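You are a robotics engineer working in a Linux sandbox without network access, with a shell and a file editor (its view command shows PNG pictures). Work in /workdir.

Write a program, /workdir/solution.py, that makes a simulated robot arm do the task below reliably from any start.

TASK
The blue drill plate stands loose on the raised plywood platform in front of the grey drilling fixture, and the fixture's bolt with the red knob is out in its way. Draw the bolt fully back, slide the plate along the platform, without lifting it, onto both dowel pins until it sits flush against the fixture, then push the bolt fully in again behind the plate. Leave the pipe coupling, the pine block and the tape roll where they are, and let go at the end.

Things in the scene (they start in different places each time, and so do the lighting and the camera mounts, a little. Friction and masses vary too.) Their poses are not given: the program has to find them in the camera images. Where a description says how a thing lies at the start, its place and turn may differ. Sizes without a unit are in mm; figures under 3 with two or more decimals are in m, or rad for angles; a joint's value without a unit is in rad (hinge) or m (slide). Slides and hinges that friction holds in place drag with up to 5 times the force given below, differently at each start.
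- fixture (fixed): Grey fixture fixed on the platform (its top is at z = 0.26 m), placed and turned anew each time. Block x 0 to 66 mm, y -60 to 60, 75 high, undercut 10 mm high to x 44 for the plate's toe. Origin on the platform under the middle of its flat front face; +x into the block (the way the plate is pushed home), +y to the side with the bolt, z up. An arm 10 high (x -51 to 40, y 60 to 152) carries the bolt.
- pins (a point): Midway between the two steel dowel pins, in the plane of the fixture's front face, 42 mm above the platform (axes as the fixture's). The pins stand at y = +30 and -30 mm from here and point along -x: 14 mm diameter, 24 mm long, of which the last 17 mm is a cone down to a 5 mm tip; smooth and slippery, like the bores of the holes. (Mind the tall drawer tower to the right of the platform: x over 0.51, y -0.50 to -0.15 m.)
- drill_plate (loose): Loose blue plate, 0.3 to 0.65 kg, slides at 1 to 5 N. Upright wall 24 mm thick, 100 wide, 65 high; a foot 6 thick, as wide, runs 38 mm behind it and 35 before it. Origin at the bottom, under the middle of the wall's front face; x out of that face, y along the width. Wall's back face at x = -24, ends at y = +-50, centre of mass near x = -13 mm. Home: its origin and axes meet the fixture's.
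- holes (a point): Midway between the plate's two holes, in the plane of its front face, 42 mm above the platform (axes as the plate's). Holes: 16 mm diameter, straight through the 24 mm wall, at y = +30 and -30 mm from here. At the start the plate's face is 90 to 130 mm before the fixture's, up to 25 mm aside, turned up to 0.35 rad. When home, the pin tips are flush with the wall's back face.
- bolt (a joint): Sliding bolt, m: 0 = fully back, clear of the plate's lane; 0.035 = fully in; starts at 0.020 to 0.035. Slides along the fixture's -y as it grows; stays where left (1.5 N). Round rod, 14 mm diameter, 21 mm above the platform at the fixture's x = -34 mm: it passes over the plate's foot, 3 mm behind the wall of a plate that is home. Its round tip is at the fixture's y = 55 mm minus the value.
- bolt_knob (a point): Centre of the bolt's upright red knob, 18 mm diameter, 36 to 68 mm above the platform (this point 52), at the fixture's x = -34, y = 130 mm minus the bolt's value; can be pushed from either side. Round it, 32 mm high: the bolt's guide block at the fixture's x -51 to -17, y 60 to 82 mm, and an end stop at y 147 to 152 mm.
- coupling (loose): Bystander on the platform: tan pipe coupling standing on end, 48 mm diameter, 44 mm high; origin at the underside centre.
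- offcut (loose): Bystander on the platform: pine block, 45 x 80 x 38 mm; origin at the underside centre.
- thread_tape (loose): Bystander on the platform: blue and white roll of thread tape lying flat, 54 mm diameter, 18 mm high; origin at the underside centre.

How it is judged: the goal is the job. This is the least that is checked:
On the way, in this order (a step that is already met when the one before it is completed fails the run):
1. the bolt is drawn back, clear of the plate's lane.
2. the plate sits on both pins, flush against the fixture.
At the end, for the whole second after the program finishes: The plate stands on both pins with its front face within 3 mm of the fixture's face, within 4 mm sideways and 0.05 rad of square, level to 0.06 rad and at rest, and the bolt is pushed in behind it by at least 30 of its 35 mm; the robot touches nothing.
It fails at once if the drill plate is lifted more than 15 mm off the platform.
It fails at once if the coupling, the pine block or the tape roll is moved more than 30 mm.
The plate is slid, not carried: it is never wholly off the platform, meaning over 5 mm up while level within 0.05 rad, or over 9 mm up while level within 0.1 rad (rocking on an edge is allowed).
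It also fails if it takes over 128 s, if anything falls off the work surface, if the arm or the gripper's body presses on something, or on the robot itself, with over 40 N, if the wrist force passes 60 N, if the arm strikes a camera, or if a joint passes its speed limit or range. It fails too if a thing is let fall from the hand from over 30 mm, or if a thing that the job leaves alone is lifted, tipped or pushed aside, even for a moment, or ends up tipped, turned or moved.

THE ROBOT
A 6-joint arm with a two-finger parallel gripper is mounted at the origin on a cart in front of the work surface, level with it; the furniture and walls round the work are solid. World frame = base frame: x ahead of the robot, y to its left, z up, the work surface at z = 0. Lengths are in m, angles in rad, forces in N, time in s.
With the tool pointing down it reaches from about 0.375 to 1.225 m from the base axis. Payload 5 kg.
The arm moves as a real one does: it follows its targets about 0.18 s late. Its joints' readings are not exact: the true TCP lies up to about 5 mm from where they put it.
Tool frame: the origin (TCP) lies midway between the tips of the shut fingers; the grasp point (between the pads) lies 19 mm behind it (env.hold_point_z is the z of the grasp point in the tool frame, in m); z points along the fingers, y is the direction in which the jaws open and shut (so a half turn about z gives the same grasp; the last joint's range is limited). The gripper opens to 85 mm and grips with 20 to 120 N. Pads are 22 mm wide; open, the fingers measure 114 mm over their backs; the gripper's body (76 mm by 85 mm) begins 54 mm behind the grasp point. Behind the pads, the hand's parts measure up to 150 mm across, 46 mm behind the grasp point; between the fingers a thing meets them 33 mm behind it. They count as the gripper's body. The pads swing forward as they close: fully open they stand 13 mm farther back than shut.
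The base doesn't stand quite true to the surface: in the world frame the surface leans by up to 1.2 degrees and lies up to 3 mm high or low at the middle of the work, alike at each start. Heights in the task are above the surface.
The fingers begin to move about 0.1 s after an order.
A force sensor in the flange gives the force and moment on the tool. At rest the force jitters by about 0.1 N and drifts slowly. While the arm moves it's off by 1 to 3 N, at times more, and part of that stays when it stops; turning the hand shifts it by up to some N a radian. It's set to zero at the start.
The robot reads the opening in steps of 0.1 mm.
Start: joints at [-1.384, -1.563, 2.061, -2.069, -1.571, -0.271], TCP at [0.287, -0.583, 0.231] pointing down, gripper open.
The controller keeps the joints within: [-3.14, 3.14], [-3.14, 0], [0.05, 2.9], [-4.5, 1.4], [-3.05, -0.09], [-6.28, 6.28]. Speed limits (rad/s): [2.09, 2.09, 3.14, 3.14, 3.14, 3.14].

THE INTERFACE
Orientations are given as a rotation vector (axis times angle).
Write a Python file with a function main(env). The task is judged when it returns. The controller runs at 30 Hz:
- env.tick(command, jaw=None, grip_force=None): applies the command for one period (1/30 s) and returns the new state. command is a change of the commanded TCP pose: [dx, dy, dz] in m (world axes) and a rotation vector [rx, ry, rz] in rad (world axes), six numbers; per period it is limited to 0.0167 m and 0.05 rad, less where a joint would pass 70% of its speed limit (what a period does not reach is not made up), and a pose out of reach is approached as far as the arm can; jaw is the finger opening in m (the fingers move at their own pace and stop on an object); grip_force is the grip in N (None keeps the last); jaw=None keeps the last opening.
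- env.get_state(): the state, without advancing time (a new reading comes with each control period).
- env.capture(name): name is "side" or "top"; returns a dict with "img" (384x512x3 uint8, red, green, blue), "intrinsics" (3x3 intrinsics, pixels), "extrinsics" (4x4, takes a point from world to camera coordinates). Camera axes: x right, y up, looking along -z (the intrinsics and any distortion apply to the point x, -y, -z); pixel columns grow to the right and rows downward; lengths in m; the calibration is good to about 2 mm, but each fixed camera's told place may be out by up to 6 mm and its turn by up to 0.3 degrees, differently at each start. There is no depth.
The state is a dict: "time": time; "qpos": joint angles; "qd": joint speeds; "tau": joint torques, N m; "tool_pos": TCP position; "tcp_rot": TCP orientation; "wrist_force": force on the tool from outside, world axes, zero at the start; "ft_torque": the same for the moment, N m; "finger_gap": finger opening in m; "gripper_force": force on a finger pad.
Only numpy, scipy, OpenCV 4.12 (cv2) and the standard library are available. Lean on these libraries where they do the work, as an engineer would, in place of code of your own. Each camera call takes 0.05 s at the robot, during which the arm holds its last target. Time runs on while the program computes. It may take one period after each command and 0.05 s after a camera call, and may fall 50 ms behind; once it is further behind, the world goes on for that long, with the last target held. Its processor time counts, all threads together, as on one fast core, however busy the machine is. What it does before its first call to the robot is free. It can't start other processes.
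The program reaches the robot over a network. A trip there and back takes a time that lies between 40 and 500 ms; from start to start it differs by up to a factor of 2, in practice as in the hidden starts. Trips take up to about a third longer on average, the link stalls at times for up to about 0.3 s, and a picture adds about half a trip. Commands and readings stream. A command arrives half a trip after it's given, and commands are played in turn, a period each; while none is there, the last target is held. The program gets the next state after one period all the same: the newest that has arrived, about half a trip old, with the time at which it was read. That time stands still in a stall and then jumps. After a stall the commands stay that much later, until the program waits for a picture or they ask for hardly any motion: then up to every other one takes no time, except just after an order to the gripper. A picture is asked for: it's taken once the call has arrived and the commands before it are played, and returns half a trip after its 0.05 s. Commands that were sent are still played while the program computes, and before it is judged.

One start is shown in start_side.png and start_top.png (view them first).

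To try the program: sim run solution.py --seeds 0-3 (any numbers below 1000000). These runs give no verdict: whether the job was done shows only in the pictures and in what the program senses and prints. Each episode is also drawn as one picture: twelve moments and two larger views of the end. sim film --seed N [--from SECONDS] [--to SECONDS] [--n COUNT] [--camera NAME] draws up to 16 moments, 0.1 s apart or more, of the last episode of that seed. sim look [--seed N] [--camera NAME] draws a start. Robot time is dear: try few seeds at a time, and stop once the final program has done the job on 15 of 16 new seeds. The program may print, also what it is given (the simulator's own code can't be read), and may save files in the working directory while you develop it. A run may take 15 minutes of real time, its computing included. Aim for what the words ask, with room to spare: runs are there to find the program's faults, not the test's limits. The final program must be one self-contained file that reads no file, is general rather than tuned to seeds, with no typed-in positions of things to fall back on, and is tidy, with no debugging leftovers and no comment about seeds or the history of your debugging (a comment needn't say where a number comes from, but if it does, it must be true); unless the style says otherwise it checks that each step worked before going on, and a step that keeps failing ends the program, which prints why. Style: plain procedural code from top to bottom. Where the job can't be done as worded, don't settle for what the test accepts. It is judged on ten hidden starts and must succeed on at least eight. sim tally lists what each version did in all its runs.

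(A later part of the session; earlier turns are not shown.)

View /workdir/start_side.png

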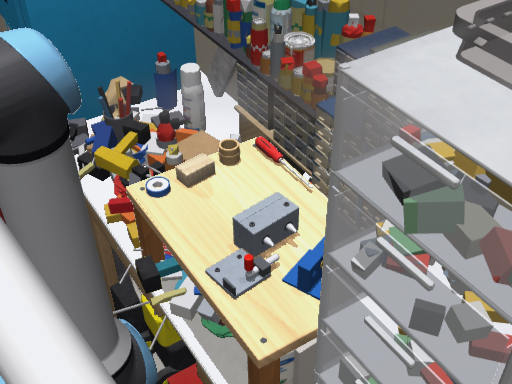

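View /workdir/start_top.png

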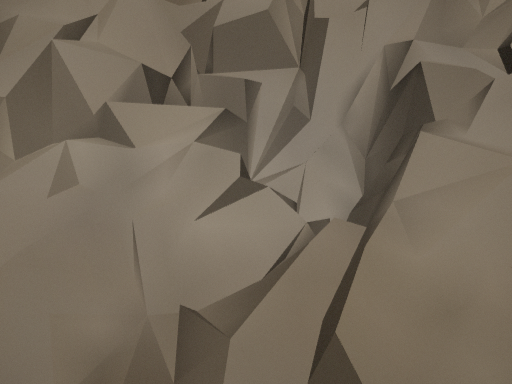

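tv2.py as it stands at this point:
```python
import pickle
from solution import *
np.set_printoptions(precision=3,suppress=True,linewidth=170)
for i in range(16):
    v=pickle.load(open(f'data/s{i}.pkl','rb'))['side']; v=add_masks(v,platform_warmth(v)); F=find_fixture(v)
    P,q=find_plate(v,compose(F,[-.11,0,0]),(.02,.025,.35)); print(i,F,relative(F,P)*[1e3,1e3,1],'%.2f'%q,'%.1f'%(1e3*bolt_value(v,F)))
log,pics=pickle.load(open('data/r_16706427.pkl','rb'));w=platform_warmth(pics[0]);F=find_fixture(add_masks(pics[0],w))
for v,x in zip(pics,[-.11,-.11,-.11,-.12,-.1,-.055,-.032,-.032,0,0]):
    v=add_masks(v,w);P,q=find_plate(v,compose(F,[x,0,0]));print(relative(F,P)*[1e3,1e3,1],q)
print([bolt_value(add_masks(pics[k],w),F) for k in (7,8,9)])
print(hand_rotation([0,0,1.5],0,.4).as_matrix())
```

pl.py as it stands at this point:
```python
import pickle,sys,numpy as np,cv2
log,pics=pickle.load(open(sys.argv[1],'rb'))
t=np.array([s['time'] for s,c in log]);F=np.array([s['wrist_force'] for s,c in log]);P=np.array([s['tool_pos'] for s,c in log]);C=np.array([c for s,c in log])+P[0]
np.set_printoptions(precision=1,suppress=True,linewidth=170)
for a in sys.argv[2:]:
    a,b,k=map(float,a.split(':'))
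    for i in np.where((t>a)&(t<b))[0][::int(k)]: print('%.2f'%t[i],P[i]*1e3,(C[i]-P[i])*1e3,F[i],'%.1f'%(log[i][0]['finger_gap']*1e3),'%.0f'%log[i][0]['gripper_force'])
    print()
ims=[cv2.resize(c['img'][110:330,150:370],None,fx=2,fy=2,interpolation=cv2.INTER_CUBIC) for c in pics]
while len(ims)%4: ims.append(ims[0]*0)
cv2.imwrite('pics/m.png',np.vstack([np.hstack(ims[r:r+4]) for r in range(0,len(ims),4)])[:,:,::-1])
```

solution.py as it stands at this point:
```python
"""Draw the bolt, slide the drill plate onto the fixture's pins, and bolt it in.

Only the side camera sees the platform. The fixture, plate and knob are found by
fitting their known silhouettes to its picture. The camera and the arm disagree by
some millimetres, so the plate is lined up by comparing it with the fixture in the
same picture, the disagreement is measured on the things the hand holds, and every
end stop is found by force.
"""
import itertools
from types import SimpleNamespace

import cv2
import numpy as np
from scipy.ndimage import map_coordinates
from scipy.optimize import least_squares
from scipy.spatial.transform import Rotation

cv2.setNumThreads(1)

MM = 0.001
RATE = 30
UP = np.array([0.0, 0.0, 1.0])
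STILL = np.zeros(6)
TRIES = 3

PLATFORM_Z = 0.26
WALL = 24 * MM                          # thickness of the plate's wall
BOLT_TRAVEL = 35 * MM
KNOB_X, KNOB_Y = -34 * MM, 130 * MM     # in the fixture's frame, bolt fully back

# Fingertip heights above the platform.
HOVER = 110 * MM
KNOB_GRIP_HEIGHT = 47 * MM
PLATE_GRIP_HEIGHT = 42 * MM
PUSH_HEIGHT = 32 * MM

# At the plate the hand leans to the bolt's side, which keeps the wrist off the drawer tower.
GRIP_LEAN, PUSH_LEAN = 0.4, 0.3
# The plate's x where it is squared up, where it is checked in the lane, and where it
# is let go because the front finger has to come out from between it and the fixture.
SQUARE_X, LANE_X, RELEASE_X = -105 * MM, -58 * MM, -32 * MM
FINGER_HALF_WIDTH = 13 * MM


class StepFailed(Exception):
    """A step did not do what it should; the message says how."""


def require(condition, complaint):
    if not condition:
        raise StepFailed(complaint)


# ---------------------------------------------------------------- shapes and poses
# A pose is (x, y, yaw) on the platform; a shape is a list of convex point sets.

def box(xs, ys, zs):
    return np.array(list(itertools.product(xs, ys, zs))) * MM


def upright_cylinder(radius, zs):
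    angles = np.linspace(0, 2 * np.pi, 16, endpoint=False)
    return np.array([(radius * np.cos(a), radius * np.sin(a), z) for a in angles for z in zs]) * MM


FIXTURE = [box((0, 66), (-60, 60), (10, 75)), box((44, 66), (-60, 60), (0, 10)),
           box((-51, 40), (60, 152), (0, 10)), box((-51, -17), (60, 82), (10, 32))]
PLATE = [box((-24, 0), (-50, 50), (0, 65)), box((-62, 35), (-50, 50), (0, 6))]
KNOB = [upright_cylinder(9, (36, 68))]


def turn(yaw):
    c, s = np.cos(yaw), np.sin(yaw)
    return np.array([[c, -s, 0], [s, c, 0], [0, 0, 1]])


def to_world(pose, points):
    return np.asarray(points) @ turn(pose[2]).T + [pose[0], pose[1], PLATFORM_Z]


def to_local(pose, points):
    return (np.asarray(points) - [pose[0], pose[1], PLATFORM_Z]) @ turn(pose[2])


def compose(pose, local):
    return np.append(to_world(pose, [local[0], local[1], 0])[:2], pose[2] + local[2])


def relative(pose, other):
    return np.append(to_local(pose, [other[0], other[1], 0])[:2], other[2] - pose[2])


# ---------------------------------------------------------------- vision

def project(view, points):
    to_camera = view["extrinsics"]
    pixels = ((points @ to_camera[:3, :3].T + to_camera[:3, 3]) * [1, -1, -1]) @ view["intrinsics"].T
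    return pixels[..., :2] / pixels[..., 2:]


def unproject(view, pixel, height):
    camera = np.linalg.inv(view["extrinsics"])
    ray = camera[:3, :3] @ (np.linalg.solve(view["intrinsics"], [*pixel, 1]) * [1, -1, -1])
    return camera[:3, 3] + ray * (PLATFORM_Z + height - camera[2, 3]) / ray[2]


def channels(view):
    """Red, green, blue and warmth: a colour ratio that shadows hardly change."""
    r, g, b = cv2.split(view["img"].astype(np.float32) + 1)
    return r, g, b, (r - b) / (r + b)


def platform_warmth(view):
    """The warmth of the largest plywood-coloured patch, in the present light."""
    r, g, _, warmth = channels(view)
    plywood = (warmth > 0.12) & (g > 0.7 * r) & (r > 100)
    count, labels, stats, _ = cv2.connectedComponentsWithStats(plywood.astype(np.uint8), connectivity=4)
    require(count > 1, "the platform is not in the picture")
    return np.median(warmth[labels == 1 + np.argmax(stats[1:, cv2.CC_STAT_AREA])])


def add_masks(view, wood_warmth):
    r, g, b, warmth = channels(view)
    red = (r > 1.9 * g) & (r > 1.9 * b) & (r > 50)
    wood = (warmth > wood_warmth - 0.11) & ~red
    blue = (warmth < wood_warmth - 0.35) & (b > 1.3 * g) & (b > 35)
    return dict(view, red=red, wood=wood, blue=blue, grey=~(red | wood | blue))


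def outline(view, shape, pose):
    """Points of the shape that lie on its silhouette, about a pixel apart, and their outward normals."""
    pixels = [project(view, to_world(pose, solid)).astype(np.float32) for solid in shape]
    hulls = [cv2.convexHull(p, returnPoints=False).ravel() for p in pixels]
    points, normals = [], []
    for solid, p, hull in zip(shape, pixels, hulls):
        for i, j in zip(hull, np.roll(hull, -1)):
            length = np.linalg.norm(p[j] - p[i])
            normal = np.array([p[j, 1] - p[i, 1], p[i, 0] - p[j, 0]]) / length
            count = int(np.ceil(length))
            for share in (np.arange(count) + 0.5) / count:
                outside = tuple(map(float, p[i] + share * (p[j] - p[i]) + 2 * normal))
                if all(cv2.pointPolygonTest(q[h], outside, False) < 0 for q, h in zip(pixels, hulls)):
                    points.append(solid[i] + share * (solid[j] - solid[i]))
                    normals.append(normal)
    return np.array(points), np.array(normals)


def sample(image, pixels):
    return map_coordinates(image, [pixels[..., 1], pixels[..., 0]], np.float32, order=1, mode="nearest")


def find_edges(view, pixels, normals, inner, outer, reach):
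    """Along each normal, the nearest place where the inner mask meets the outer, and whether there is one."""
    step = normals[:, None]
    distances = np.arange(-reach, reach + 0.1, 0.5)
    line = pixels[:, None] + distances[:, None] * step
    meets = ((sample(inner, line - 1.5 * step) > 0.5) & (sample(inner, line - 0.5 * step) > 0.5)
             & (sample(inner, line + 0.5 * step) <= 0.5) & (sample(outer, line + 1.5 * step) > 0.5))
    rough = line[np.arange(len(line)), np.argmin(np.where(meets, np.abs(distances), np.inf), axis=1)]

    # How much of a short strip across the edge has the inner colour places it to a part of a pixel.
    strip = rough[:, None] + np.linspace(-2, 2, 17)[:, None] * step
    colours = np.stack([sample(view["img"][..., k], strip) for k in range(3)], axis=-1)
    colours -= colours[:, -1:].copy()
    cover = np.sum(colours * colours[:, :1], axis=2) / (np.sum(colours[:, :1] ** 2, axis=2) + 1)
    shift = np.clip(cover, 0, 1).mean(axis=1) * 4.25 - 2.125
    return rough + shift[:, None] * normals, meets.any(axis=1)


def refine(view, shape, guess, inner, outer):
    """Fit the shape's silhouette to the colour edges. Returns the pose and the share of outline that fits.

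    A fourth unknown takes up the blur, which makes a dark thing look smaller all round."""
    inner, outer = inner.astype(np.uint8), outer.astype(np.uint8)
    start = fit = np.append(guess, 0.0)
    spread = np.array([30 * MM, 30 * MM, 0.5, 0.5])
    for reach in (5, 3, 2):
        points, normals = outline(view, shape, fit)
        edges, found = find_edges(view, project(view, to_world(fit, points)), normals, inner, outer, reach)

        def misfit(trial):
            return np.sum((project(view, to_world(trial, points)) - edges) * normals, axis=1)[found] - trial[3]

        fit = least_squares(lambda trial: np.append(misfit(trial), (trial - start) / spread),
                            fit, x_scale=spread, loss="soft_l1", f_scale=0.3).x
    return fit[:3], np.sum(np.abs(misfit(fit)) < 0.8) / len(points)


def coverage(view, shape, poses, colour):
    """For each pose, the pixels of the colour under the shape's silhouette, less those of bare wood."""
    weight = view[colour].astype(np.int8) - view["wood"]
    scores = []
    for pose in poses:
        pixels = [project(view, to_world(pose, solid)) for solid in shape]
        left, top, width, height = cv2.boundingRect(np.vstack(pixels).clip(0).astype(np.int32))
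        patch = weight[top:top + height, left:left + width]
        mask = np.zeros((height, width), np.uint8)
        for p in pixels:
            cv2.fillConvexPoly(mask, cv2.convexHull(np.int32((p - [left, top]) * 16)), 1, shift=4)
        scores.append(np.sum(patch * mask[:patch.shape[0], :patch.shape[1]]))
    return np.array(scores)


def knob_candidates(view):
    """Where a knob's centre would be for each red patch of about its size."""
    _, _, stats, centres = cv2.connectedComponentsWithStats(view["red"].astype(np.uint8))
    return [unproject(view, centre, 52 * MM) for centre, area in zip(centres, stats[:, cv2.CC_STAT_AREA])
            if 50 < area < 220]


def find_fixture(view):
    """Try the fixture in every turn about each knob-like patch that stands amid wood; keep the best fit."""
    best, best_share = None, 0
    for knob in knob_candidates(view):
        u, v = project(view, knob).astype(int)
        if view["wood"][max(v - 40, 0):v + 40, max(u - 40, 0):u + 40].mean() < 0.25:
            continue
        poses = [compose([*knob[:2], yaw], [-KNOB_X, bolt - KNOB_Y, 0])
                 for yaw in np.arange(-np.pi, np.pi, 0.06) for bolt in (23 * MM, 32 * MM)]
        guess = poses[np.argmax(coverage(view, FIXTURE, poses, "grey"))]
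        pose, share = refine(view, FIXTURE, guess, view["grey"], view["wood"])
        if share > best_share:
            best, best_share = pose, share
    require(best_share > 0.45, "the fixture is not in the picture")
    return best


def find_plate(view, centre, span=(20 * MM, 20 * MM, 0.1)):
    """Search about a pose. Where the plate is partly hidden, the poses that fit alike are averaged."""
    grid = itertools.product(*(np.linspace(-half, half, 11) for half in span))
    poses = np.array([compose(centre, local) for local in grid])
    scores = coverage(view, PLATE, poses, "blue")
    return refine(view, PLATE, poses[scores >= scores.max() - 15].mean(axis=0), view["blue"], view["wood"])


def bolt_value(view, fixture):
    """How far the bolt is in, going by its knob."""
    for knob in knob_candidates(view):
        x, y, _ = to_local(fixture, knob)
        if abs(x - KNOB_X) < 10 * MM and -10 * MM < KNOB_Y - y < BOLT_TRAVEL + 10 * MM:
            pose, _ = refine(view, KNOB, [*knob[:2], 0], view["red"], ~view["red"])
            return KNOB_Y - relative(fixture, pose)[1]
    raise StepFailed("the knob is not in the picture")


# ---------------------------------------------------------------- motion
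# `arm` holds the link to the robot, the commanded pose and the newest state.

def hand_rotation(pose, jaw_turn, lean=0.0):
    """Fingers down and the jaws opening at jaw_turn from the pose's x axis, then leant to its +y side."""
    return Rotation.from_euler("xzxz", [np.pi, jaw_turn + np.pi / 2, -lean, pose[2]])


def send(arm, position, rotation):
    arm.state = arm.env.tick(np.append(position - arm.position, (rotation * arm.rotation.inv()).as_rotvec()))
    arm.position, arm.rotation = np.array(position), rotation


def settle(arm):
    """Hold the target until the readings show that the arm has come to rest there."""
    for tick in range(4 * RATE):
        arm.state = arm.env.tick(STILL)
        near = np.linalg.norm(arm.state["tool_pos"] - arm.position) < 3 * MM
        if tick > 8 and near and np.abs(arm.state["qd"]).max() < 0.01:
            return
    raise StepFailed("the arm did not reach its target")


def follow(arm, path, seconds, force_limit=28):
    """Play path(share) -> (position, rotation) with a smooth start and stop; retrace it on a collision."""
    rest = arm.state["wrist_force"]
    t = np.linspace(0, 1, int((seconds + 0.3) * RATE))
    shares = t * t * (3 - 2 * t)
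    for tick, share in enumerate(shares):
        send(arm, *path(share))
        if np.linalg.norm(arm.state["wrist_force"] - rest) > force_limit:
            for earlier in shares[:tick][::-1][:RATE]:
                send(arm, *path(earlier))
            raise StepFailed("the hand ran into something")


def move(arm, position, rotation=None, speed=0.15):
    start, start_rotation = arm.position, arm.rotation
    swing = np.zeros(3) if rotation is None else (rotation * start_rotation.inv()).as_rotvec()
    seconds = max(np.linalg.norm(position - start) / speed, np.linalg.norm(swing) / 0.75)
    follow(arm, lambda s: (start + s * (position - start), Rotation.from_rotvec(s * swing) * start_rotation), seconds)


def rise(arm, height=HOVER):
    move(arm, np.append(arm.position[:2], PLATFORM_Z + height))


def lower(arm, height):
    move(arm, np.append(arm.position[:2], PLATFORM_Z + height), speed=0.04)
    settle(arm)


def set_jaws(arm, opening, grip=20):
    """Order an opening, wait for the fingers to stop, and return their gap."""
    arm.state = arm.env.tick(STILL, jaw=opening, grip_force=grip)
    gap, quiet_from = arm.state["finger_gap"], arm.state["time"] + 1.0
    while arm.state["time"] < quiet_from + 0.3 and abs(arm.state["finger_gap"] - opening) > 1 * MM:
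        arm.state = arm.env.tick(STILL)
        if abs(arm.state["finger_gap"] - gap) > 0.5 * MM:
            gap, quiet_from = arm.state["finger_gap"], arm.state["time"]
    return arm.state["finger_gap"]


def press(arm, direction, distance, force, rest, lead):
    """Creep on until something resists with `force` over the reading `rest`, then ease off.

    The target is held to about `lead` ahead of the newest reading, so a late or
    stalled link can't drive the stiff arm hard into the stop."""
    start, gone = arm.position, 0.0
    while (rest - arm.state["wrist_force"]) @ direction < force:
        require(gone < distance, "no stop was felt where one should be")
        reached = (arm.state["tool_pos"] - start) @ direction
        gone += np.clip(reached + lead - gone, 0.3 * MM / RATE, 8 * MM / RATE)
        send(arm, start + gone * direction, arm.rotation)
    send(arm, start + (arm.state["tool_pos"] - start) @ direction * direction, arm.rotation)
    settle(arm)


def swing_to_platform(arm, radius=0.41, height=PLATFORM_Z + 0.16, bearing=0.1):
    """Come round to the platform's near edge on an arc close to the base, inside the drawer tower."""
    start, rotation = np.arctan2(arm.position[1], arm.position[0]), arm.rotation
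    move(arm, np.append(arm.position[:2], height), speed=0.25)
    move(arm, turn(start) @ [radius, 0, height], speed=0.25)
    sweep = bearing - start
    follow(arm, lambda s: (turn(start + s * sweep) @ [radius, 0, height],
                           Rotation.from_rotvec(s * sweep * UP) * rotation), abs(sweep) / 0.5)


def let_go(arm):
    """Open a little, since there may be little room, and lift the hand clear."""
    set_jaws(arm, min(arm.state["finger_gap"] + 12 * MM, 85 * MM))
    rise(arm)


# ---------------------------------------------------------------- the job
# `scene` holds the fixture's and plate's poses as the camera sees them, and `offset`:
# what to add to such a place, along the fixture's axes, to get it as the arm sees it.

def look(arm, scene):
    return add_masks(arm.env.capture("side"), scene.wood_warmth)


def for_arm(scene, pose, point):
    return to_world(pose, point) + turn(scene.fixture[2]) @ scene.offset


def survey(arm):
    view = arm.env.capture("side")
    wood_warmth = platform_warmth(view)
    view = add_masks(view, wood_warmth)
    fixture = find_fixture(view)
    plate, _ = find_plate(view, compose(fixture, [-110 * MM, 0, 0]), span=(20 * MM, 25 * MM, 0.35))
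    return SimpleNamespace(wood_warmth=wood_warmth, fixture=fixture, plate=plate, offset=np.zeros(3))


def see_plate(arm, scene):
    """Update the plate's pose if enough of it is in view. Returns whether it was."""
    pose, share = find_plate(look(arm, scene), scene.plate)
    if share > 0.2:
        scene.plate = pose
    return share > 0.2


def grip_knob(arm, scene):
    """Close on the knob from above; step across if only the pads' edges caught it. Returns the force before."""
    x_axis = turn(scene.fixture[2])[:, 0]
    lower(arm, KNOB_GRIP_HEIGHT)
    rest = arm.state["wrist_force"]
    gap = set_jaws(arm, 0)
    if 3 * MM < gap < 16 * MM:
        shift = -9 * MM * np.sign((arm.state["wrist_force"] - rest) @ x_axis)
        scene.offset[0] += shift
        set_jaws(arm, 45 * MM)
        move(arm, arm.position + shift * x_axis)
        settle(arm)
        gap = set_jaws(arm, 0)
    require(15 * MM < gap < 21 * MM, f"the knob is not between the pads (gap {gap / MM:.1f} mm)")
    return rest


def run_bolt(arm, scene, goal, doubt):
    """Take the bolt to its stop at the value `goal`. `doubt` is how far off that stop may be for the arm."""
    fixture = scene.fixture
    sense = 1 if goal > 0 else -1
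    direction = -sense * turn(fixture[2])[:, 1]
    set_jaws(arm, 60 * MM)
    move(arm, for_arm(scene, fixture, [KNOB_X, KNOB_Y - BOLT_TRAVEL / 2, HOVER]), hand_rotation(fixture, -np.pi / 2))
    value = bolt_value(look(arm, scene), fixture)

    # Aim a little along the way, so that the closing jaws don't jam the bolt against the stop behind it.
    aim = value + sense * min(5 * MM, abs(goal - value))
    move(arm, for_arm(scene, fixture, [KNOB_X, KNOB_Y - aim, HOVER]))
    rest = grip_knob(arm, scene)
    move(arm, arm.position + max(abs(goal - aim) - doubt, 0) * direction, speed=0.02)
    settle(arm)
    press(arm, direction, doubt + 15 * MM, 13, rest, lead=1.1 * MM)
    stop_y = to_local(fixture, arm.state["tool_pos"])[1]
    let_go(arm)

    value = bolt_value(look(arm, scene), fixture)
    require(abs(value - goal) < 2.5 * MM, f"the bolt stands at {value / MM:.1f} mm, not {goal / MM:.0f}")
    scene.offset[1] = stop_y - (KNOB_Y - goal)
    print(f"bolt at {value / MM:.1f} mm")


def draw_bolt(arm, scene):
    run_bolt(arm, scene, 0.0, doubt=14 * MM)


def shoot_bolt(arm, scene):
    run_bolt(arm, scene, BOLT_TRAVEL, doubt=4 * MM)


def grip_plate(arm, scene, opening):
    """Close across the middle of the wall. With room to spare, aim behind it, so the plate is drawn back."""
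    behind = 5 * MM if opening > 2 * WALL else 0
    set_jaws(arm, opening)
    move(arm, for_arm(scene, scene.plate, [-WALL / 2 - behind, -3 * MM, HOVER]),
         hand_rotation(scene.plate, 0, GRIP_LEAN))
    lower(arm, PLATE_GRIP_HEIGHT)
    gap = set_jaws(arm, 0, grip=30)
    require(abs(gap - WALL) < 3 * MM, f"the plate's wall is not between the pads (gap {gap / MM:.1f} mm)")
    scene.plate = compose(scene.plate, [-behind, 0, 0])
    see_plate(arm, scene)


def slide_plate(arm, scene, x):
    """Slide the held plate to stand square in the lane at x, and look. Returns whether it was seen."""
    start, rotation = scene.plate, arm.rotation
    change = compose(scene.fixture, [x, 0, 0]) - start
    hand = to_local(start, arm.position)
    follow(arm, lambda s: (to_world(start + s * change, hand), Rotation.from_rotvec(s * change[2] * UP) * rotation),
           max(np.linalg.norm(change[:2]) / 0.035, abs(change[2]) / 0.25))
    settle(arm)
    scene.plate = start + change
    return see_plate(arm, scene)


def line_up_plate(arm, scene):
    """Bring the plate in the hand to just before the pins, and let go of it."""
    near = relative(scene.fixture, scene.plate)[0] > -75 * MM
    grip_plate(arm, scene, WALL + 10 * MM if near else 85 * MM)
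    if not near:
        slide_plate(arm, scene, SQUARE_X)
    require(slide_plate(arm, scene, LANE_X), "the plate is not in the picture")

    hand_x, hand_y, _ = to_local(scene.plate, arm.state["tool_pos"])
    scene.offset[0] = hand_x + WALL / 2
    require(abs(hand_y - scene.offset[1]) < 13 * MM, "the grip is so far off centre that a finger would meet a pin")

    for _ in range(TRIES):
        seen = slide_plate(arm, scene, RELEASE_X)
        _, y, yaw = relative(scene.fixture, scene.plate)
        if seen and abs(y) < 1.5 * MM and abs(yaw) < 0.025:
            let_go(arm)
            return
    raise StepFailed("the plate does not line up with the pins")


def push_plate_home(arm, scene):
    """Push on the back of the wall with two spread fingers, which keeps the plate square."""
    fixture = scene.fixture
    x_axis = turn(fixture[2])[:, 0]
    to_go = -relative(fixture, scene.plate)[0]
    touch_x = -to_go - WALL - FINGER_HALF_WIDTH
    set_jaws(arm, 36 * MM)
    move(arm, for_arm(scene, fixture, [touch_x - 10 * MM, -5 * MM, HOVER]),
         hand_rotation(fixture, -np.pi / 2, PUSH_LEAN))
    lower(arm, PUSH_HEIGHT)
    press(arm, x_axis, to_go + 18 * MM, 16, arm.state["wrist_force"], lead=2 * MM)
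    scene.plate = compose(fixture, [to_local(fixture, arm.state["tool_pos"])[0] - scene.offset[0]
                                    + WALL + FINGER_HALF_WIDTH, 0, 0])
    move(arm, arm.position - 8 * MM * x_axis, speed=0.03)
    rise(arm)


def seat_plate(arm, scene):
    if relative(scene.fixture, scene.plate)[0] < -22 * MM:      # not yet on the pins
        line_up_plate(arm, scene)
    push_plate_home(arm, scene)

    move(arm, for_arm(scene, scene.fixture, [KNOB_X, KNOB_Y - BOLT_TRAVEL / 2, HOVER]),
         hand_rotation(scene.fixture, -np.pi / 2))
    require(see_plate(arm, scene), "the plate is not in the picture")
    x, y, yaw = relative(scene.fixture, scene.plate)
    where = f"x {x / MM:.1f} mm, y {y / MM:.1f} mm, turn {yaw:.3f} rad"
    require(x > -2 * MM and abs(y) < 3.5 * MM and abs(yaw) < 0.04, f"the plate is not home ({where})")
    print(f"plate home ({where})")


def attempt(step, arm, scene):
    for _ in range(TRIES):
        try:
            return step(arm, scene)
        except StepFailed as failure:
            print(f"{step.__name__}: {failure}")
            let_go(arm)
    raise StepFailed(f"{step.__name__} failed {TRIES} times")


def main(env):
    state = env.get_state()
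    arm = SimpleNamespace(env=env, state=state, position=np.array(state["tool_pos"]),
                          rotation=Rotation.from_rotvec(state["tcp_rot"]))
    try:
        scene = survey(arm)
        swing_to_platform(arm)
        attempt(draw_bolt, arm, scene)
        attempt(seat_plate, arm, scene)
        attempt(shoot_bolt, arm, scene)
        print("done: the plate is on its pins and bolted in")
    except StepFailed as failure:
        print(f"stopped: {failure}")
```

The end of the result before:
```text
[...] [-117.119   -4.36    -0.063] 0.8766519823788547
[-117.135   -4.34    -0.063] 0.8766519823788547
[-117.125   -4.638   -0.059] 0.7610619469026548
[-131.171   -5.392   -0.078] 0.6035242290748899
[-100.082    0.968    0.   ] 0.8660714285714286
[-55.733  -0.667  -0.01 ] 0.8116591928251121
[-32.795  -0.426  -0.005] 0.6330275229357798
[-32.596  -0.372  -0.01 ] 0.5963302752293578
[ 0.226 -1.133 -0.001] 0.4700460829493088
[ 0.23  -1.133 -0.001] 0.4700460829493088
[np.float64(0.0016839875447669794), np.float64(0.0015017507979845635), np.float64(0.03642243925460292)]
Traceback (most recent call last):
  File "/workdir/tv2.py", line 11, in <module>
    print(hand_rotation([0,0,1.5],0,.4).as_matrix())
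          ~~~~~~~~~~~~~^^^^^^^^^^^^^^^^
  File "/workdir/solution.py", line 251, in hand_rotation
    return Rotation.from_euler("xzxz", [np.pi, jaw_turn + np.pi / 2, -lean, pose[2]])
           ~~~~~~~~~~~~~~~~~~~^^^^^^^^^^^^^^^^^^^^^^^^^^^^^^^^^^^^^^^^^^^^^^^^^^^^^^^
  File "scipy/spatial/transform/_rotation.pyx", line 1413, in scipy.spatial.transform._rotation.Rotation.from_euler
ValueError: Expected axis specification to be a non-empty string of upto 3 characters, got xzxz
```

```bash
cd /workdir; python3 - <<'E'
s=open('solution.py').read()
s=s.replace('''    return Rotation.from_euler("xzxz", [np.pi, jaw_turn + np.pi / 2, -lean, pose[2]])''','''    down = Rotation.from_euler("xz", [np.pi, jaw_turn + np.pi / 2])
    return Rotation.from_euler("xz", [-lean, pose[2]]) * down''')
s=s.replace("(b > 1.3 * g)","(b > 1.22 * g)").replace("abs(value - goal) < 2.5 * MM","abs(value - goal) < 3.5 * MM")
open('solution.py','w').write(s)
E
python3 tv2.py | tail -4; cat solution.py wrap.txt > dev.py; sim run dev.py --seeds 10,2,6,4
```

```text
[np.float64(0.0016839875447669794), np.float64(0.0015017507979845635), np.float64(0.03642243925460292)]
[[-0.919  0.071  0.388]
 [ 0.065  0.997 -0.028]
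 [-0.389  0.    -0.921]]
seed 10: ran (78.78 s, 0.81 s of it while the program computed)
  peaks (forces smoothed over 0.04 s; joint_speed as a share of its limit): {'wrist_N': 26.51, 'joint_speed': 0.35}
  printed:
    [0.6457 0.0737 1.412 ] [-0.111  -0.0184  0.2371]
    bolt at 0.9 mm
      t=38.7 True [-112.26    -19.0703    0.2039] hand [-16.2847  -6.6758] off [ 0.     -3.5954]
      t=40.8 True [-104.4938    1.0271    0.0257] hand [-16.983   -7.2697] off [ 0.     -3.5954]
      t=43.4 True [-58.2134  -0.2652  -0.0028] hand [-16.7498  -7.0514] off [ 0.     -3.5954]
      t=45.5 True [-31.6687  -0.4784   0.0028] hand [-17.0997  -6.5245] off [-5.2626 -3.5954]
      t=65.7 True [-0.1032 -1.3413 -0.0051] hand [-39.7187 110.0456] off [-5.2626 -3.5954]
    plate home (x -0.1 mm, y -1.3 mm, turn -0.005 rad)
    bolt at 35.9 mm
    done: the plate is on its pins and bolted in
    data/r_17160735.pkl
seed 2: ran (91.29 s, 0.47 s of it while the program computed)
  peaks (forces smoothed over 0.04 s; joint_speed as a share of its limit): {'wrist_N': 26.56, 'joint_speed': 0.33}
  printed:
    [0.6138 0.0818 1.3956] [-0.1083  0.012  -0.3201]
    bolt at 0.0 mm
      t=33.5 True [-108.1142   12.253    -0.3296] hand [-18.0319  -0.604 ] off [0.    2.972]
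      t=36.4 True [-105.4136   -1.881     0.0074] hand [-17.6084   1.4073] off [0.    2.972]
      t=39.4 True [-57.9571  -0.9079  -0.0096] hand [-17.6728   2.1452] off [0.    2.972]
      t=41.5 True [-31.9972  -0.4562  -0.0031] hand [-17.6836   2.5462] off [-6.1684  2.972 ]
      t=64.3 True [-2.0082 -1.2011 -0.0055] hand [-38.8058 116.4599] off [-6.1684  2.972 ]
    seat_plate: the plate is not home (x -2.0 mm, y -1.2 mm, turn -0.006 rad)
      t=76.8 True [-1.861  -1.1634 -0.003 ] hand [-38.66  116.519] off [-6.1684  2.972 ]
    plate home (x -1.9 mm, y -1.2 mm, turn -0.003 rad)
    bolt at 35.0 mm
    done: the plate is on its pins and bolted in
    data/r_17203936.pkl
seed 6: ran (86.33 s, 0.56 s of it while the program computed)
  peaks (forces smoothed over 0.04 s; joint_speed as a share of its limit): {'wrist_N': 29.89, 'joint_speed': 0.34}
  printed:
    [0.6173 0.2273 1.5149] [-0.0919  0.0073 -0.1258]
    bolt at -0.3 mm
      t=39.8 True [-93.9016   7.0843  -0.1417] hand [-15.9843   3.884 ] off [0.     6.7309]
      t=42.1 True [-105.8979   -0.2719    0.0031] hand [-15.0734   4.203 ] off [0.     6.7309]
      t=45.2 True [-57.6817  -0.9387  -0.0051] hand [-15.4178   5.0628] off [0.     6.7309]
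      t=47.5 True [-32.1008  -0.4208   0.0012] hand [-15.3103   5.5025] off [-3.8406  6.7309]
      t=71.0 True [-0.4886 -0.6863 -0.0112] hand [-38.6926 119.4913] off [-3.8406  6.7309]
    plate home (x -0.5 mm, y -0.7 mm, turn -0.011 rad)
    bolt at 34.6 mm
    done: the plate is on its pins and bolted in
    data/r_17178181.pkl
seed 4: ran (85.83 s, 0.65 s of it while the program computed)
  peaks (forces smoothed over 0.04 s; joint_speed as a share of its limit): {'wrist_N': 30.72, 'joint_speed': 0.34}
  printed:
    [0.6251 0.2361 1.3872] [-0.1071 -0.0058 -0.2384]
    bolt at 0.9 mm
      t=35.1 True [-118.3204   -4.283    -0.2591] hand [-4.9626 -4.7358] off [ 0.     -2.9153]
      t=37.7 True [-104.3424    1.4185   -0.0001] hand [-5.6195 -6.155 ] off [ 0.     -2.9153]
      t=40.4 True [-57.8393  -0.5278  -0.0054] hand [-5.7496 -5.6585] off [ 0.     -2.9153]
      t=42.6 True [-32.2122  -0.156    0.0057] hand [-5.5688 -5.4707] off [ 5.8346 -2.9153]
    seat_plate: the hand ran into something
    seat_plate: the hand ran into something
    seat_plate: the hand ran into something
    stopped: seat_plate failed 3 times
    data/r_17169996.pkl
seed 2 drawn, picture: /workdir/pics/film_22_2.png
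seed 4 drawn, picture: /workdir/pics/film_22_4.png
seed 6 drawn, picture: /workdir/pics/film_22_6.png
seed 10 drawn, picture: /workdir/pics/film_22_10.png
4 run
```

```bash
cd /workdir; python3 pl.py data/r_17203936.pkl 56:62:4 70:74:4;  python3 pl.py data/r_17169996.pkl 33:86:14
```

View /workdir/pics/film_22_4.png

```text
56.02 [605.2  21.2 292.1] [ 0.2  1.4 -0.1] [-3.4 -0.2  0.4] 36.0 1
56.16 [605.2  21.6 292.1] [ 0.3  1.8 -0.1] [-3.2  0.3  0.2] 36.0 1
56.26 [605.3  21.8 292.1] [ 0.3  2.  -0.1] [-3.   0.3  0.4] 36.0 1
56.39 [605.3  22.1 292.2] [ 0.2  1.9 -0.2] [-3.1  0.1  0.2] 36.0 1
56.56 [605.4  22.6 292.1] [ 0.3  1.8 -0.1] [-3.5  0.4  0.3] 36.0 1
56.68 [605.5  23.2 292.1] [ 0.3  1.9 -0.1] [-3.1  0.2  0.2] 36.0 1
56.82 [605.6  23.6 292.1] [ 0.3  1.9 -0.1] [-3.2  0.1 -0. ] 36.0 1
56.92 [605.6  23.9 292.1] [ 0.3  1.9 -0.1] [-2.9  0.2 -0.2] 36.0 1
57.06 [605.7  24.4 292.1] [ 0.3  1.8 -0.1] [-3.  -0.1  0.1] 36.0 1
57.19 [605.8  24.9 292.1] [ 0.2  1.8 -0.1] [-3.  -0.  -0.3] 36.0 1
57.33 [605.9  25.3 292.2] [ 0.2  1.9 -0.1] [-2.8 -0.1  0.3] 36.0 1
57.48 [606.   25.7 292.1] [ 0.2  1.9 -0.1] [-3.1  0.1  0.5] 36.0 1
57.58 [606.   26.1 292.2] [ 0.2  1.9 -0.2] [-3.2  0.1  0.5] 36.0 1
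57.76 [606.2  26.7 292.1] [ 0.3  1.9 -0.1] [-3.3  0.1  0.7] 36.0 1
57.85 [606.2  27.  292.1] [ 0.2  1.9 -0.1] [-3.2  0.2  0.6] 36.0 1
58.00 [606.3  27.5 292.1] [ 0.3  1.8 -0.1] [-3.5  0.   0.6] 36.0 1
58.10 [606.4  27.8 292.2] [ 0.2  1.9 -0.2] [-3.4  0.4  0.6] 36.0 1
58.25 [606.4  28.3 292.1] [ 0.2  1.9 -0.1] [-3.3 -0.   0.2] 36.0 1
58.40 [606.5  28.8 292.1] [ 0.3  1.8 -0.1] [-3.7 -0.1  0.6] 36.0 1
58.51 [606.6  29.1 292.1] [ 0.3  1.9 -0.1] [-3.9 -0.4  0.6] 36.0 1
58.65 [606.6  29.6 292.1] [ 0.2  1.8 -0.1] [-4.2 -0.4  1. ] 36.0 0
58.80 [606.7  30.1 292.1] [ 0.3  1.9 -0.1] [-4.4 -0.   0.4] 36.0 0
58.96 [606.8  30.6 292. ] [ 0.3  1.9 -0. ] [-4.3  0.   0.1] 36.0 0
59.08 [606.8  30.9 292. ] [ 0.3  1.9 -0. ] [-4.2  0.5  0. ] 36.0 0
59.19 [606.9  31.3 292.1] [ 0.3  1.9 -0.1] [-4.1  0.5 -0.1] 36.0 0
59.36 [607.  32. 292.] [0.3 1.7 0. ] [-4.1  0.3  0. ] 36.0 0
59.48 [607.1  32.4 292. ] [ 0.3  1.9 -0. ] [-3.9  0.3  0.1] 36.0 0
59.58 [607.1  32.7 292. ] [0.3 1.9 0. ] [-3.9 -0.   0.4] 36.0 0
59.74 [607.2  33.2 292. ] [ 0.3  1.8 -0. ] [-4.3 -0.  -0.1] 36.0 0
59.88 [607.3  33.7 292. ] [ 0.3  1.8 -0. ] [-4.   0.3  0.2] 36.0 0
60.00 [607.4  34.1 292.1] [ 0.3  1.9 -0.1] [-3.7  0.4  0.2] 36.0 0
60.12 [607.4  34.6 292. ] [ 0.4  1.9 -0. ] [-4.4  0.4  0.1] 36.0 0
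60.23 [607.5  34.9 292.1] [ 0.3  1.9 -0.1] [-4.2  0.2  0.3] 36.0 1
60.42 [607.7  35.6 292. ] [ 0.3  1.9 -0. ] [-3.8  0.3  0.4] 36.0 1
60.53 [607.7  36.  292. ] [ 0.3  1.9 -0. ] [-4.2  0.2  0.1] 36.0 1
60.67 [607.8  36.3 292.1] [ 0.3  1.9 -0.1] [-4.   0.2  0.2] 36.0 1
60.75 [607.9  36.6 292.1] [ 0.3  1.9 -0.1] [-3.4  0.   0. ] 36.0 1
60.95 [608.   37.1 292.1] [ 0.2  2.  -0.1] [-3.3 -5.7 -0.3] 36.0 0
61.07 [608.1  37.4 292.1] [ 0.2  1.9 -0.1] [-3.  -8.2 -0.9] 36.0 0
61.23 [608.2  37.6 292.2] [ 0.1  2.  -0.2] [-1.9 -9.1 -1.1] 36.0 0
61.36 [608.2  37.9 292.1] [ 0.1  1.9 -0.1] [-3.1 -9.2 -0.9] 36.0 0
61.47 [608.3  38.1 292.2] [ 0.1  1.9 -0.2] [ -4.1 -13.   -0.5] 36.0 0
61.61 [608.3  38.4 292.2] [-0.2 -0.2 -0.2] [ -5.1 -16.8  -0.2] 36.0 0
61.76 [608.4  38.6 292.2] [-0.3 -0.4 -0.2] [ -6.4 -20.1  -0.5] 36.0 0
61.83 [608.4  38.6 292.1] [-0.3 -0.4 -0.1] [ -6.5 -21.4  -0.1] 36.0 0

70.02 [606.1  27.1 293. ] [ 0. -0. -1.] [-3.1  2.5 -0.2] 36.0 0
70.14 [606.1  27.1 292.3] [ 0.1  0.3 -0.3] [-2.9  2.6 -0.1] 36.0 0
70.28 [606.1  27.1 292.1] [ 0.2  1.3 -0.1] [-2.8  2.6 -0. ] 36.0 0
70.42 [606.1  27.1 292. ] [ 0.3  2.  -0. ] [-2.8  2.5 -0.2] 36.0 0
70.58 [606.1  27.2 292. ] [0.3 1.9 0. ] [-2.8  2.5  0.1] 36.0 0
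70.65 [606.2  27.4 292. ] [ 0.3  1.9 -0. ] [-2.5  2.  -0.3] 36.0 0
70.77 [606.3  28.  292. ] [ 0.3  1.8 -0. ] [-2.5  2.5 -0.1] 36.0 0
70.96 [606.4  28.9 292. ] [0.3 1.6 0. ] [-2.9  2.1  0.1] 36.0 0
71.02 [606.5  29.  292. ] [ 0.3  2.  -0. ] [-2.5  2.3 -0. ] 36.0 0
71.13 [606.5  29.2 292. ] [0.4 1.9 0. ] [-2.9  2.1  0.1] 36.0 0
71.38 [606.7  30.1 292. ] [ 0.3  1.7 -0. ] [-2.8  2.3 -0.1] 36.0 0
71.47 [606.7  30.6 292.1] [ 0.3  1.8 -0. ] [-3.   2.7 -0.3] 36.0 0
71.61 [606.8  30.9 292. ] [ 0.3  1.9 -0. ] [-2.5  2.3 -0.2] 36.0 0
71.71 [606.9  31.  292.1] [ 0.3  2.  -0.1] [-3.   2.6  0.1] 36.0 0
71.83 [606.9  31.4 292. ] [ 0.3  1.8 -0. ] [-2.8  2.5  0.2] 36.0 0
72.02 [607.1  32.3 292. ] [ 0.3  1.7 -0. ] [-2.7  2.4  0.1] 36.0 0
72.16 [607.1  32.7 292. ] [ 0.3  1.9 -0. ] [-2.7  2.2  0.6] 36.0 0
72.28 [607.2  32.9 292. ] [ 0.4  1.9 -0. ] [-2.6  2.3  0.7] 36.0 0
72.43 [607.2  33.4 292. ] [ 0.3  1.7 -0. ] [-2.5  2.7  0.9] 36.0 0
72.56 [607.4  34.  292. ] [ 0.3  1.8 -0. ] [-2.7  3.  -0.2] 36.0 0
72.71 [607.5  34.6 292. ] [ 0.3  1.8 -0. ] [-2.7  2.6  0.2] 36.0 0
72.84 [607.5  35.  292. ] [ 0.3  1.8 -0. ] [-3.   2.3  0.1] 36.0 0
72.95 [607.6  35.4 292. ] [ 0.3  1.9 -0. ] [-2.8  2.4 -0.2] 36.0 0
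73.05 [607.7  35.6 292. ] [ 0.3  1.9 -0. ] [-2.8  2.5  0. ] 36.0 0
73.24 [607.8  36.4 292. ] [0.3 1.8 0. ] [-2.9  2.5  0.2] 36.0 0
73.36 [607.9  36.9 292. ] [0.3 1.9 0. ] [-2.9  2.4 -0.1] 36.0 0
73.42 [607.9  37.1 292. ] [ 0.3  1.9 -0. ] [-2.8  2.6 -0.1] 36.0 0
73.60 [608.   37.6 292.1] [ 0.3  1.8 -0.1] [-3.3  0.2  0.2] 36.0 0
73.78 [608.1  37.9 292. ] [ 0.3  1.9 -0. ] [-5.4 -7.9  0. ] 36.0 0
73.91 [608.1  38.1 292. ] [ 0.3  1.9 -0. ] [ -6.4 -10.3   0.4] 36.0 0

33.02 [609.9 112.4 328.1] [ -0.    0.  -21.8] [ 3.5  6.  -0.3] 85.0 0
33.49 [609.9 112.4 308.3] [-0.   0.  -6.3] [ 3.   6.7 -0.6] 85.0 0
33.84 [609.9 112.4 302.4] [ 0.   0.  -0.3] [ 4.1  6.2 -0.1] 85.0 0
34.36 [609.9 112.4 302. ] [-0. -0.  0.] [ 3.9  6.2 -0.1] 83.6 0
34.88 [610.1 112.5 302.3] [-0.2 -0.  -0.3] [3.4 6.4 2.3] 23.5 31
35.98 [610.1 112.5 302.3] [-0.2  1.2 -0.3] [3.4 6.4 2. ] 23.5 31
36.46 [610.1 113.8 302.4] [-0.3  6.7 -0.3] [4.3 4.6 1.4] 23.5 31
36.92 [610.1 119.4 302.4] [-0.4  7.3 -0.3] [4.  4.5 1.4] 23.5 31
37.27 [610.  124.6 302.4] [-0.3  2.5 -0.3] [2.9 4.6 1.9] 23.5 31
38.42 [609.9 127.  302.4] [-0.1  0.6 -0.4] [3.5 4.  1.5] 23.5 31
38.83 [610.  127.2 302.4] [ 2.7 13.4 -0.3] [2.1 3.8 2.1] 23.5 31
39.38 [612.4 138.  302.5] [ 4.5 22.2 -0.5] [1.9 3.8 3.3] 23.5 31
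39.83 [616.6 156.9 302.7] [ 2.9 15.3 -0.6] [2.  4.3 4.8] 23.5 31
40.19 [619.2 168.8 302.8] [ 0.3  3.6 -0.7] [1.9 3.5 4.8] 23.5 31
41.38 [620.  172.3 302.8] [ 0.5  5.6 -0.7] [2.  3.  5.3] 23.5 31
41.79 [620.4 174.8 302.8] [ 2.8 19.6 -0.7] [2.3 3.3 5. ] 23.5 31
42.32 [623.1 190.6 302.9] [ 0.7  7.3 -0.9] [2.5 3.2 6.7] 23.5 31
43.38 [624.3 197.8 303. ] [-0.5  0.1 -0.9] [2.3 2.9 7.2] 23.5 31
43.85 [623.8 197.9 302. ] [-0.   0.   0.5] [ 3.   5.9 -0.6] 35.5 0
44.31 [623.7 197.9 303.7] [ 0.1  0.  52.9] [ 2.2  6.2 -1.7] 35.5 0
44.78 [624.  197.9 354.3] [-0.3 -0.7 15.7] [ 3.4  5.8 -0. ] 35.5 0
45.25 [623.7 197.3 369.9] [-0.8 -6.2  0.1] [ 2.3  6.  -0.7] 36.0 0
45.66 [623.2 192.6 369.9] [ -1.4 -11.3   0.1] [ 2.9  6.  -0.2] 36.0 0
46.16 [622.  182.8 370. ] [ -1.4 -11.6   0. ] [4.  5.1 0.7] 36.0 0
46.63 [620.8 172.7 370. ] [-1.1 -8.6  0. ] [6.2 4.9 0.5] 36.0 0
47.07 [619.9 165.3 370. ] [-0.3 -2.8 -0.8] [6.9 3.3 0.3] 36.0 0
47.58 [619.5 162.5 369.3] [ -0.   -0.  -13.5] [5.8 2.7 1.2] 36.0 0
48.05 [619.6 162.5 359.6] [ -0.   -0.  -26.8] [6.2 2.6 2.2] 36.0 0
48.47 [619.6 162.5 340.7] [ -0.    0.  -31.5] [7.5 2.3 1.2] 36.0 0
48.96 [619.5 162.5 315.4] [ -0.   -0.  -21.5] [7.  1.6 1.3] 36.0 0
49.44 [619.5 162.5 298.1] [ 0.  0. -6.] [6.4 2.2 2.1] 36.0 0
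49.85 [619.5 162.5 292.1] [ 0.2  0.8 -0.1] [6.4 2.3 1.4] 36.0 0
50.34 [619.6 162.8 292. ] [0.4 2.  0. ] [6.2 2.2 1. ] 36.0 0
50.82 [620.  164.7 292. ] [0.3 1.9 0.1] [6.6 2.2 0.7] 36.0 0
51.24 [620.2 166.2 292. ] [0.3 1.8 0. ] [6.9 2.2 0.6] 36.0 0
51.75 [620.6 168.  292. ] [0.3 1.8 0. ] [6.7 2.  0.9] 36.0 0
52.25 [620.9 169.8 292. ] [0.3 1.9 0. ] [6.6 1.8 1. ] 36.0 0
52.69 [621.2 171.4 292.1] [ 0.3  1.8 -0. ] [6.3 0.9 1. ] 36.0 0
53.16 [621.5 173.1 292. ] [0.4 1.9 0.1] [6.1 0.8 1.1] 36.0 0
53.60 [621.8 174.6 292. ] [0.3 1.8 0. ] [6.3 1.2 1.6] 36.0 0
54.08 [622.1 176.2 292. ] [0.3 1.9 0. ] [5.8 0.8 1. ] 36.0 0
54.57 [622.4 177.9 292. ] [0.3 1.8 0.1] [6.2 0.6 0.9] 36.0 0
55.03 [622.7 179.4 292.1] [ 0.3  1.9 -0. ] [5.9 0.8 1.2] 36.0 0
55.42 [623.  180.9 292. ] [0.3 1.8 0. ] [5.9 0.9 1. ] 36.0 0
55.98 [623.3 182.7 292. ] [0.3 1.8 0. ] [6.2 0.5 1.8] 36.0 0
56.30 [623.6 184.  292.1] [ 0.3  2.  -0. ] [6.  0.7 1.2] 36.0 0
56.91 [623.9 185.7 292. ] [0.3 1.8 0.1] [6.1 0.4 1.1] 36.0 0
57.33 [624.2 187.4 292.1] [ 0.3  1.9 -0. ] [6.3 0.2 1.9] 36.0 0
57.83 [624.5 189.  292.1] [ 0.3  1.9 -0. ] [6.4 0.5 1.4] 36.0 0
58.27 [624.8 190.4 292.1] [ 0.3  2.  -0.1] [6.1 0.2 1.7] 36.0 0
58.78 [625.1 192.2 292.1] [ 0.3  1.8 -0. ] [6.1 0.7 1.9] 36.0 0
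59.25 [625.4 193.9 292. ] [0.3 1.6 0. ] [5.4 0.8 1.9] 36.0 0
59.70 [625.6 195.3 292. ] [0.3 1.8 0. ] [6.1 0.8 1.3] 36.0 0
60.15 [625.9 197.  291.9] [0.4 1.9 0.1] [6.1 1.  0.9] 36.0 0
60.64 [626.2 198.7 292. ] [0.3 1.8 0. ] [5.7 0.7 1.6] 36.0 0
61.08 [626.6 200.3 292. ] [0.3 2.  0. ] [5.7 0.8 1.1] 36.0 0
61.55 [626.9 201.8 292. ] [0.3 1.9 0. ] [ 6.1 -5.2  1.1] 36.0 0
62.02 [627.2 202.8 292. ] [-0.2  0.   0. ] [  3.1 -15.1   2.8] 36.0 0
62.45 [627.2 202.8 292. ] [-0.4 -0.8  0. ] [  3.6 -15.5   2.4] 36.0 0
62.94 [626.8 201.8 292. ] [-1.2 -6.5  0. ] [6.1 2.2 1.3] 36.0 0
63.44 [625.6 195.4 292. ] [1.4 7.4 0. ] [6.5 2.4 1.2] 36.0 0
63.92 [626.9 202.1 292. ] [0.1 0.7 0.1] [6.5 2.1 1.7] 43.1 0
64.37 [627.  202.4 292. ] [ 0.   0.3 41.6] [ 5.  -3.8  2. ] 48.0 0
64.74 [627.  202.7 308.6] [ 0.   0.1 61.4] [6.7 2.9 0.8] 48.0 0
65.32 [627.2 202.8 368.7] [-0.2  0.   1.4] [6.5 2.4 1.1] 36.7 0
65.71 [627.  202.7 370. ] [-1.8 -9.5 -0.4] [6.5 2.7 0.8] 36.0 0
66.25 [625.3 193.7 369.6] [ -0.1  -0.5 -12.4] [7.  2.5 1.3] 36.0 0
66.68 [625.3 193.2 360.2] [ -0.   -0.  -25.6] [6.6 2.4 1.3] 36.0 0
67.17 [625.3 193.2 337.7] [ -0.   0. -27.] [6.6 1.4 0.7] 36.0 0
67.65 [625.3 193.2 313.3] [ -0.   -0.  -18.8] [6.9 2.6 1.6] 36.0 0
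68.10 [625.2 193.2 296.3] [ 0.   0.  -4.3] [6.4 2.1 0.8] 36.0 0
68.47 [625.2 193.2 292.1] [ 0.3  1.6 -0.1] [6.5 2.1 1.7] 36.0 0
69.00 [625.5 194.4 292.1] [ 0.4  2.  -0. ] [6.3 2.2 1.8] 36.0 0
69.49 [625.8 196.2 292. ] [0.3 1.8 0. ] [6.6 2.  1.3] 36.0 0
69.97 [626.1 197.7 292. ] [0.3 1.8 0. ] [6.6 1.9 1.5] 36.0 0
70.42 [626.4 199.4 292. ] [0.4 2.  0. ] [6.5 1.9 1.1] 36.0 0
70.90 [626.6 200.9 292.1] [ 0.3  1.8 -0. ] [6.3 1.7 1.3] 36.0 0
71.38 [627.  202.5 292. ] [0.3 1.5 0. ] [ 5.  -2.7  2.4] 36.0 0
71.85 [627.1 203.  291.9] [-0.1 -0.2  0.1] [ -2.9 -22.2   6.5] 36.0 0
72.31 [627.  202.5 292. ] [-0.7 -3.3  0. ] [ 4.9 -5.   2.1] 36.0 0
72.78 [626.3 198.9 292. ] [0.1 0.3 0. ] [6.6 2.1 1.2] 36.0 0
73.24 [626. 197. 292.] [1.  5.7 0. ] [7.  2.3 1. ] 36.0 0
73.71 [627.  202.5 292. ] [0.  0.3 1.7] [ 5.5 -2.9  1.8] 48.0 0
74.18 [626.9 202.5 292.7] [ 0.1  0.3 60.1] [ 5.4 -2.6 -0. ] 48.0 0
74.62 [627.2 202.8 337. ] [-0.2  0.  33.1] [6.1 2.1 0.8] 48.0 0
75.11 [627.  202.8 369.7] [-0.1 -0.3  0.4] [6.5 2.1 0.7] 36.0 0
75.55 [627.  202.7 370. ] [-1.8 -9.5 -1.2] [6.3 2.3 0.7] 36.0 0
76.03 [625.3 193.6 369.3] [ -0.1  -0.4 -15. ] [6.8 2.2 1.1] 36.0 0
76.49 [625.3 193.3 357.7] [ -0.   -0.  -26.6] [5.9 2.3 1.3] 36.0 0
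76.91 [625.3 193.2 338.5] [ -0.1   0.  -30.8] [6.9 2.  1.9] 36.0 0
77.36 [625.3 193.2 315.3] [ -0.   0. -22.] [6.9 2.4 0.9] 36.0 0
77.87 [625.2 193.3 297.5] [-0.  -0.  -5.5] [6.1 2.6 1.8] 36.0 0
78.38 [625.2 193.3 292.1] [ 0.2  1.3 -0. ] [6.7 2.3 0.9] 36.0 0
78.79 [625.4 194.2 292.1] [ 0.3  1.7 -0. ] [6.3 1.8 0.9] 36.0 0
79.24 [625.7 195.7 292. ] [0.3 1.9 0. ] [6.3 2.  1.2] 36.0 0
79.78 [626.  197.6 292. ] [0.3 1.8 0. ] [6.4 2.1 1.2] 36.0 0
80.24 [626.4 199.4 292. ] [0.3 1.8 0.1] [6.1 2.  1. ] 36.0 0
80.61 [626.6 200.9 292. ] [0.4 1.8 0. ] [5.8 1.8 1. ] 36.0 0
81.15 [627.  202.5 292. ] [0.4 2.  0. ] [ 4.8 -1.1  1.6] 36.0 0
81.63 [627.3 202.9 291.9] [-0.3 -0.2  0.1] [  0.2 -24.3   4.4] 36.0 0
82.11 [627.  202.5 292. ] [-0.8 -4.   0.1] [ 4.9 -4.3  1.6] 36.0 0
82.50 [626.5 199.9 292. ] [-0.3 -1.5  0. ] [6.6 3.  0.5] 36.0 0
83.03 [626.  197.3 292. ] [1.  5.5 0.1] [6.2 3.  0.7] 36.0 0
83.50 [627.  202.4 292. ] [0.  0.3 3.7] [ 5.8 -3.4  1.2] 48.0 0
83.92 [626.8 202.5 293. ] [ 0.2  0.3 63.9] [ 5.6 -2.4 -0.8] 48.0 0
```

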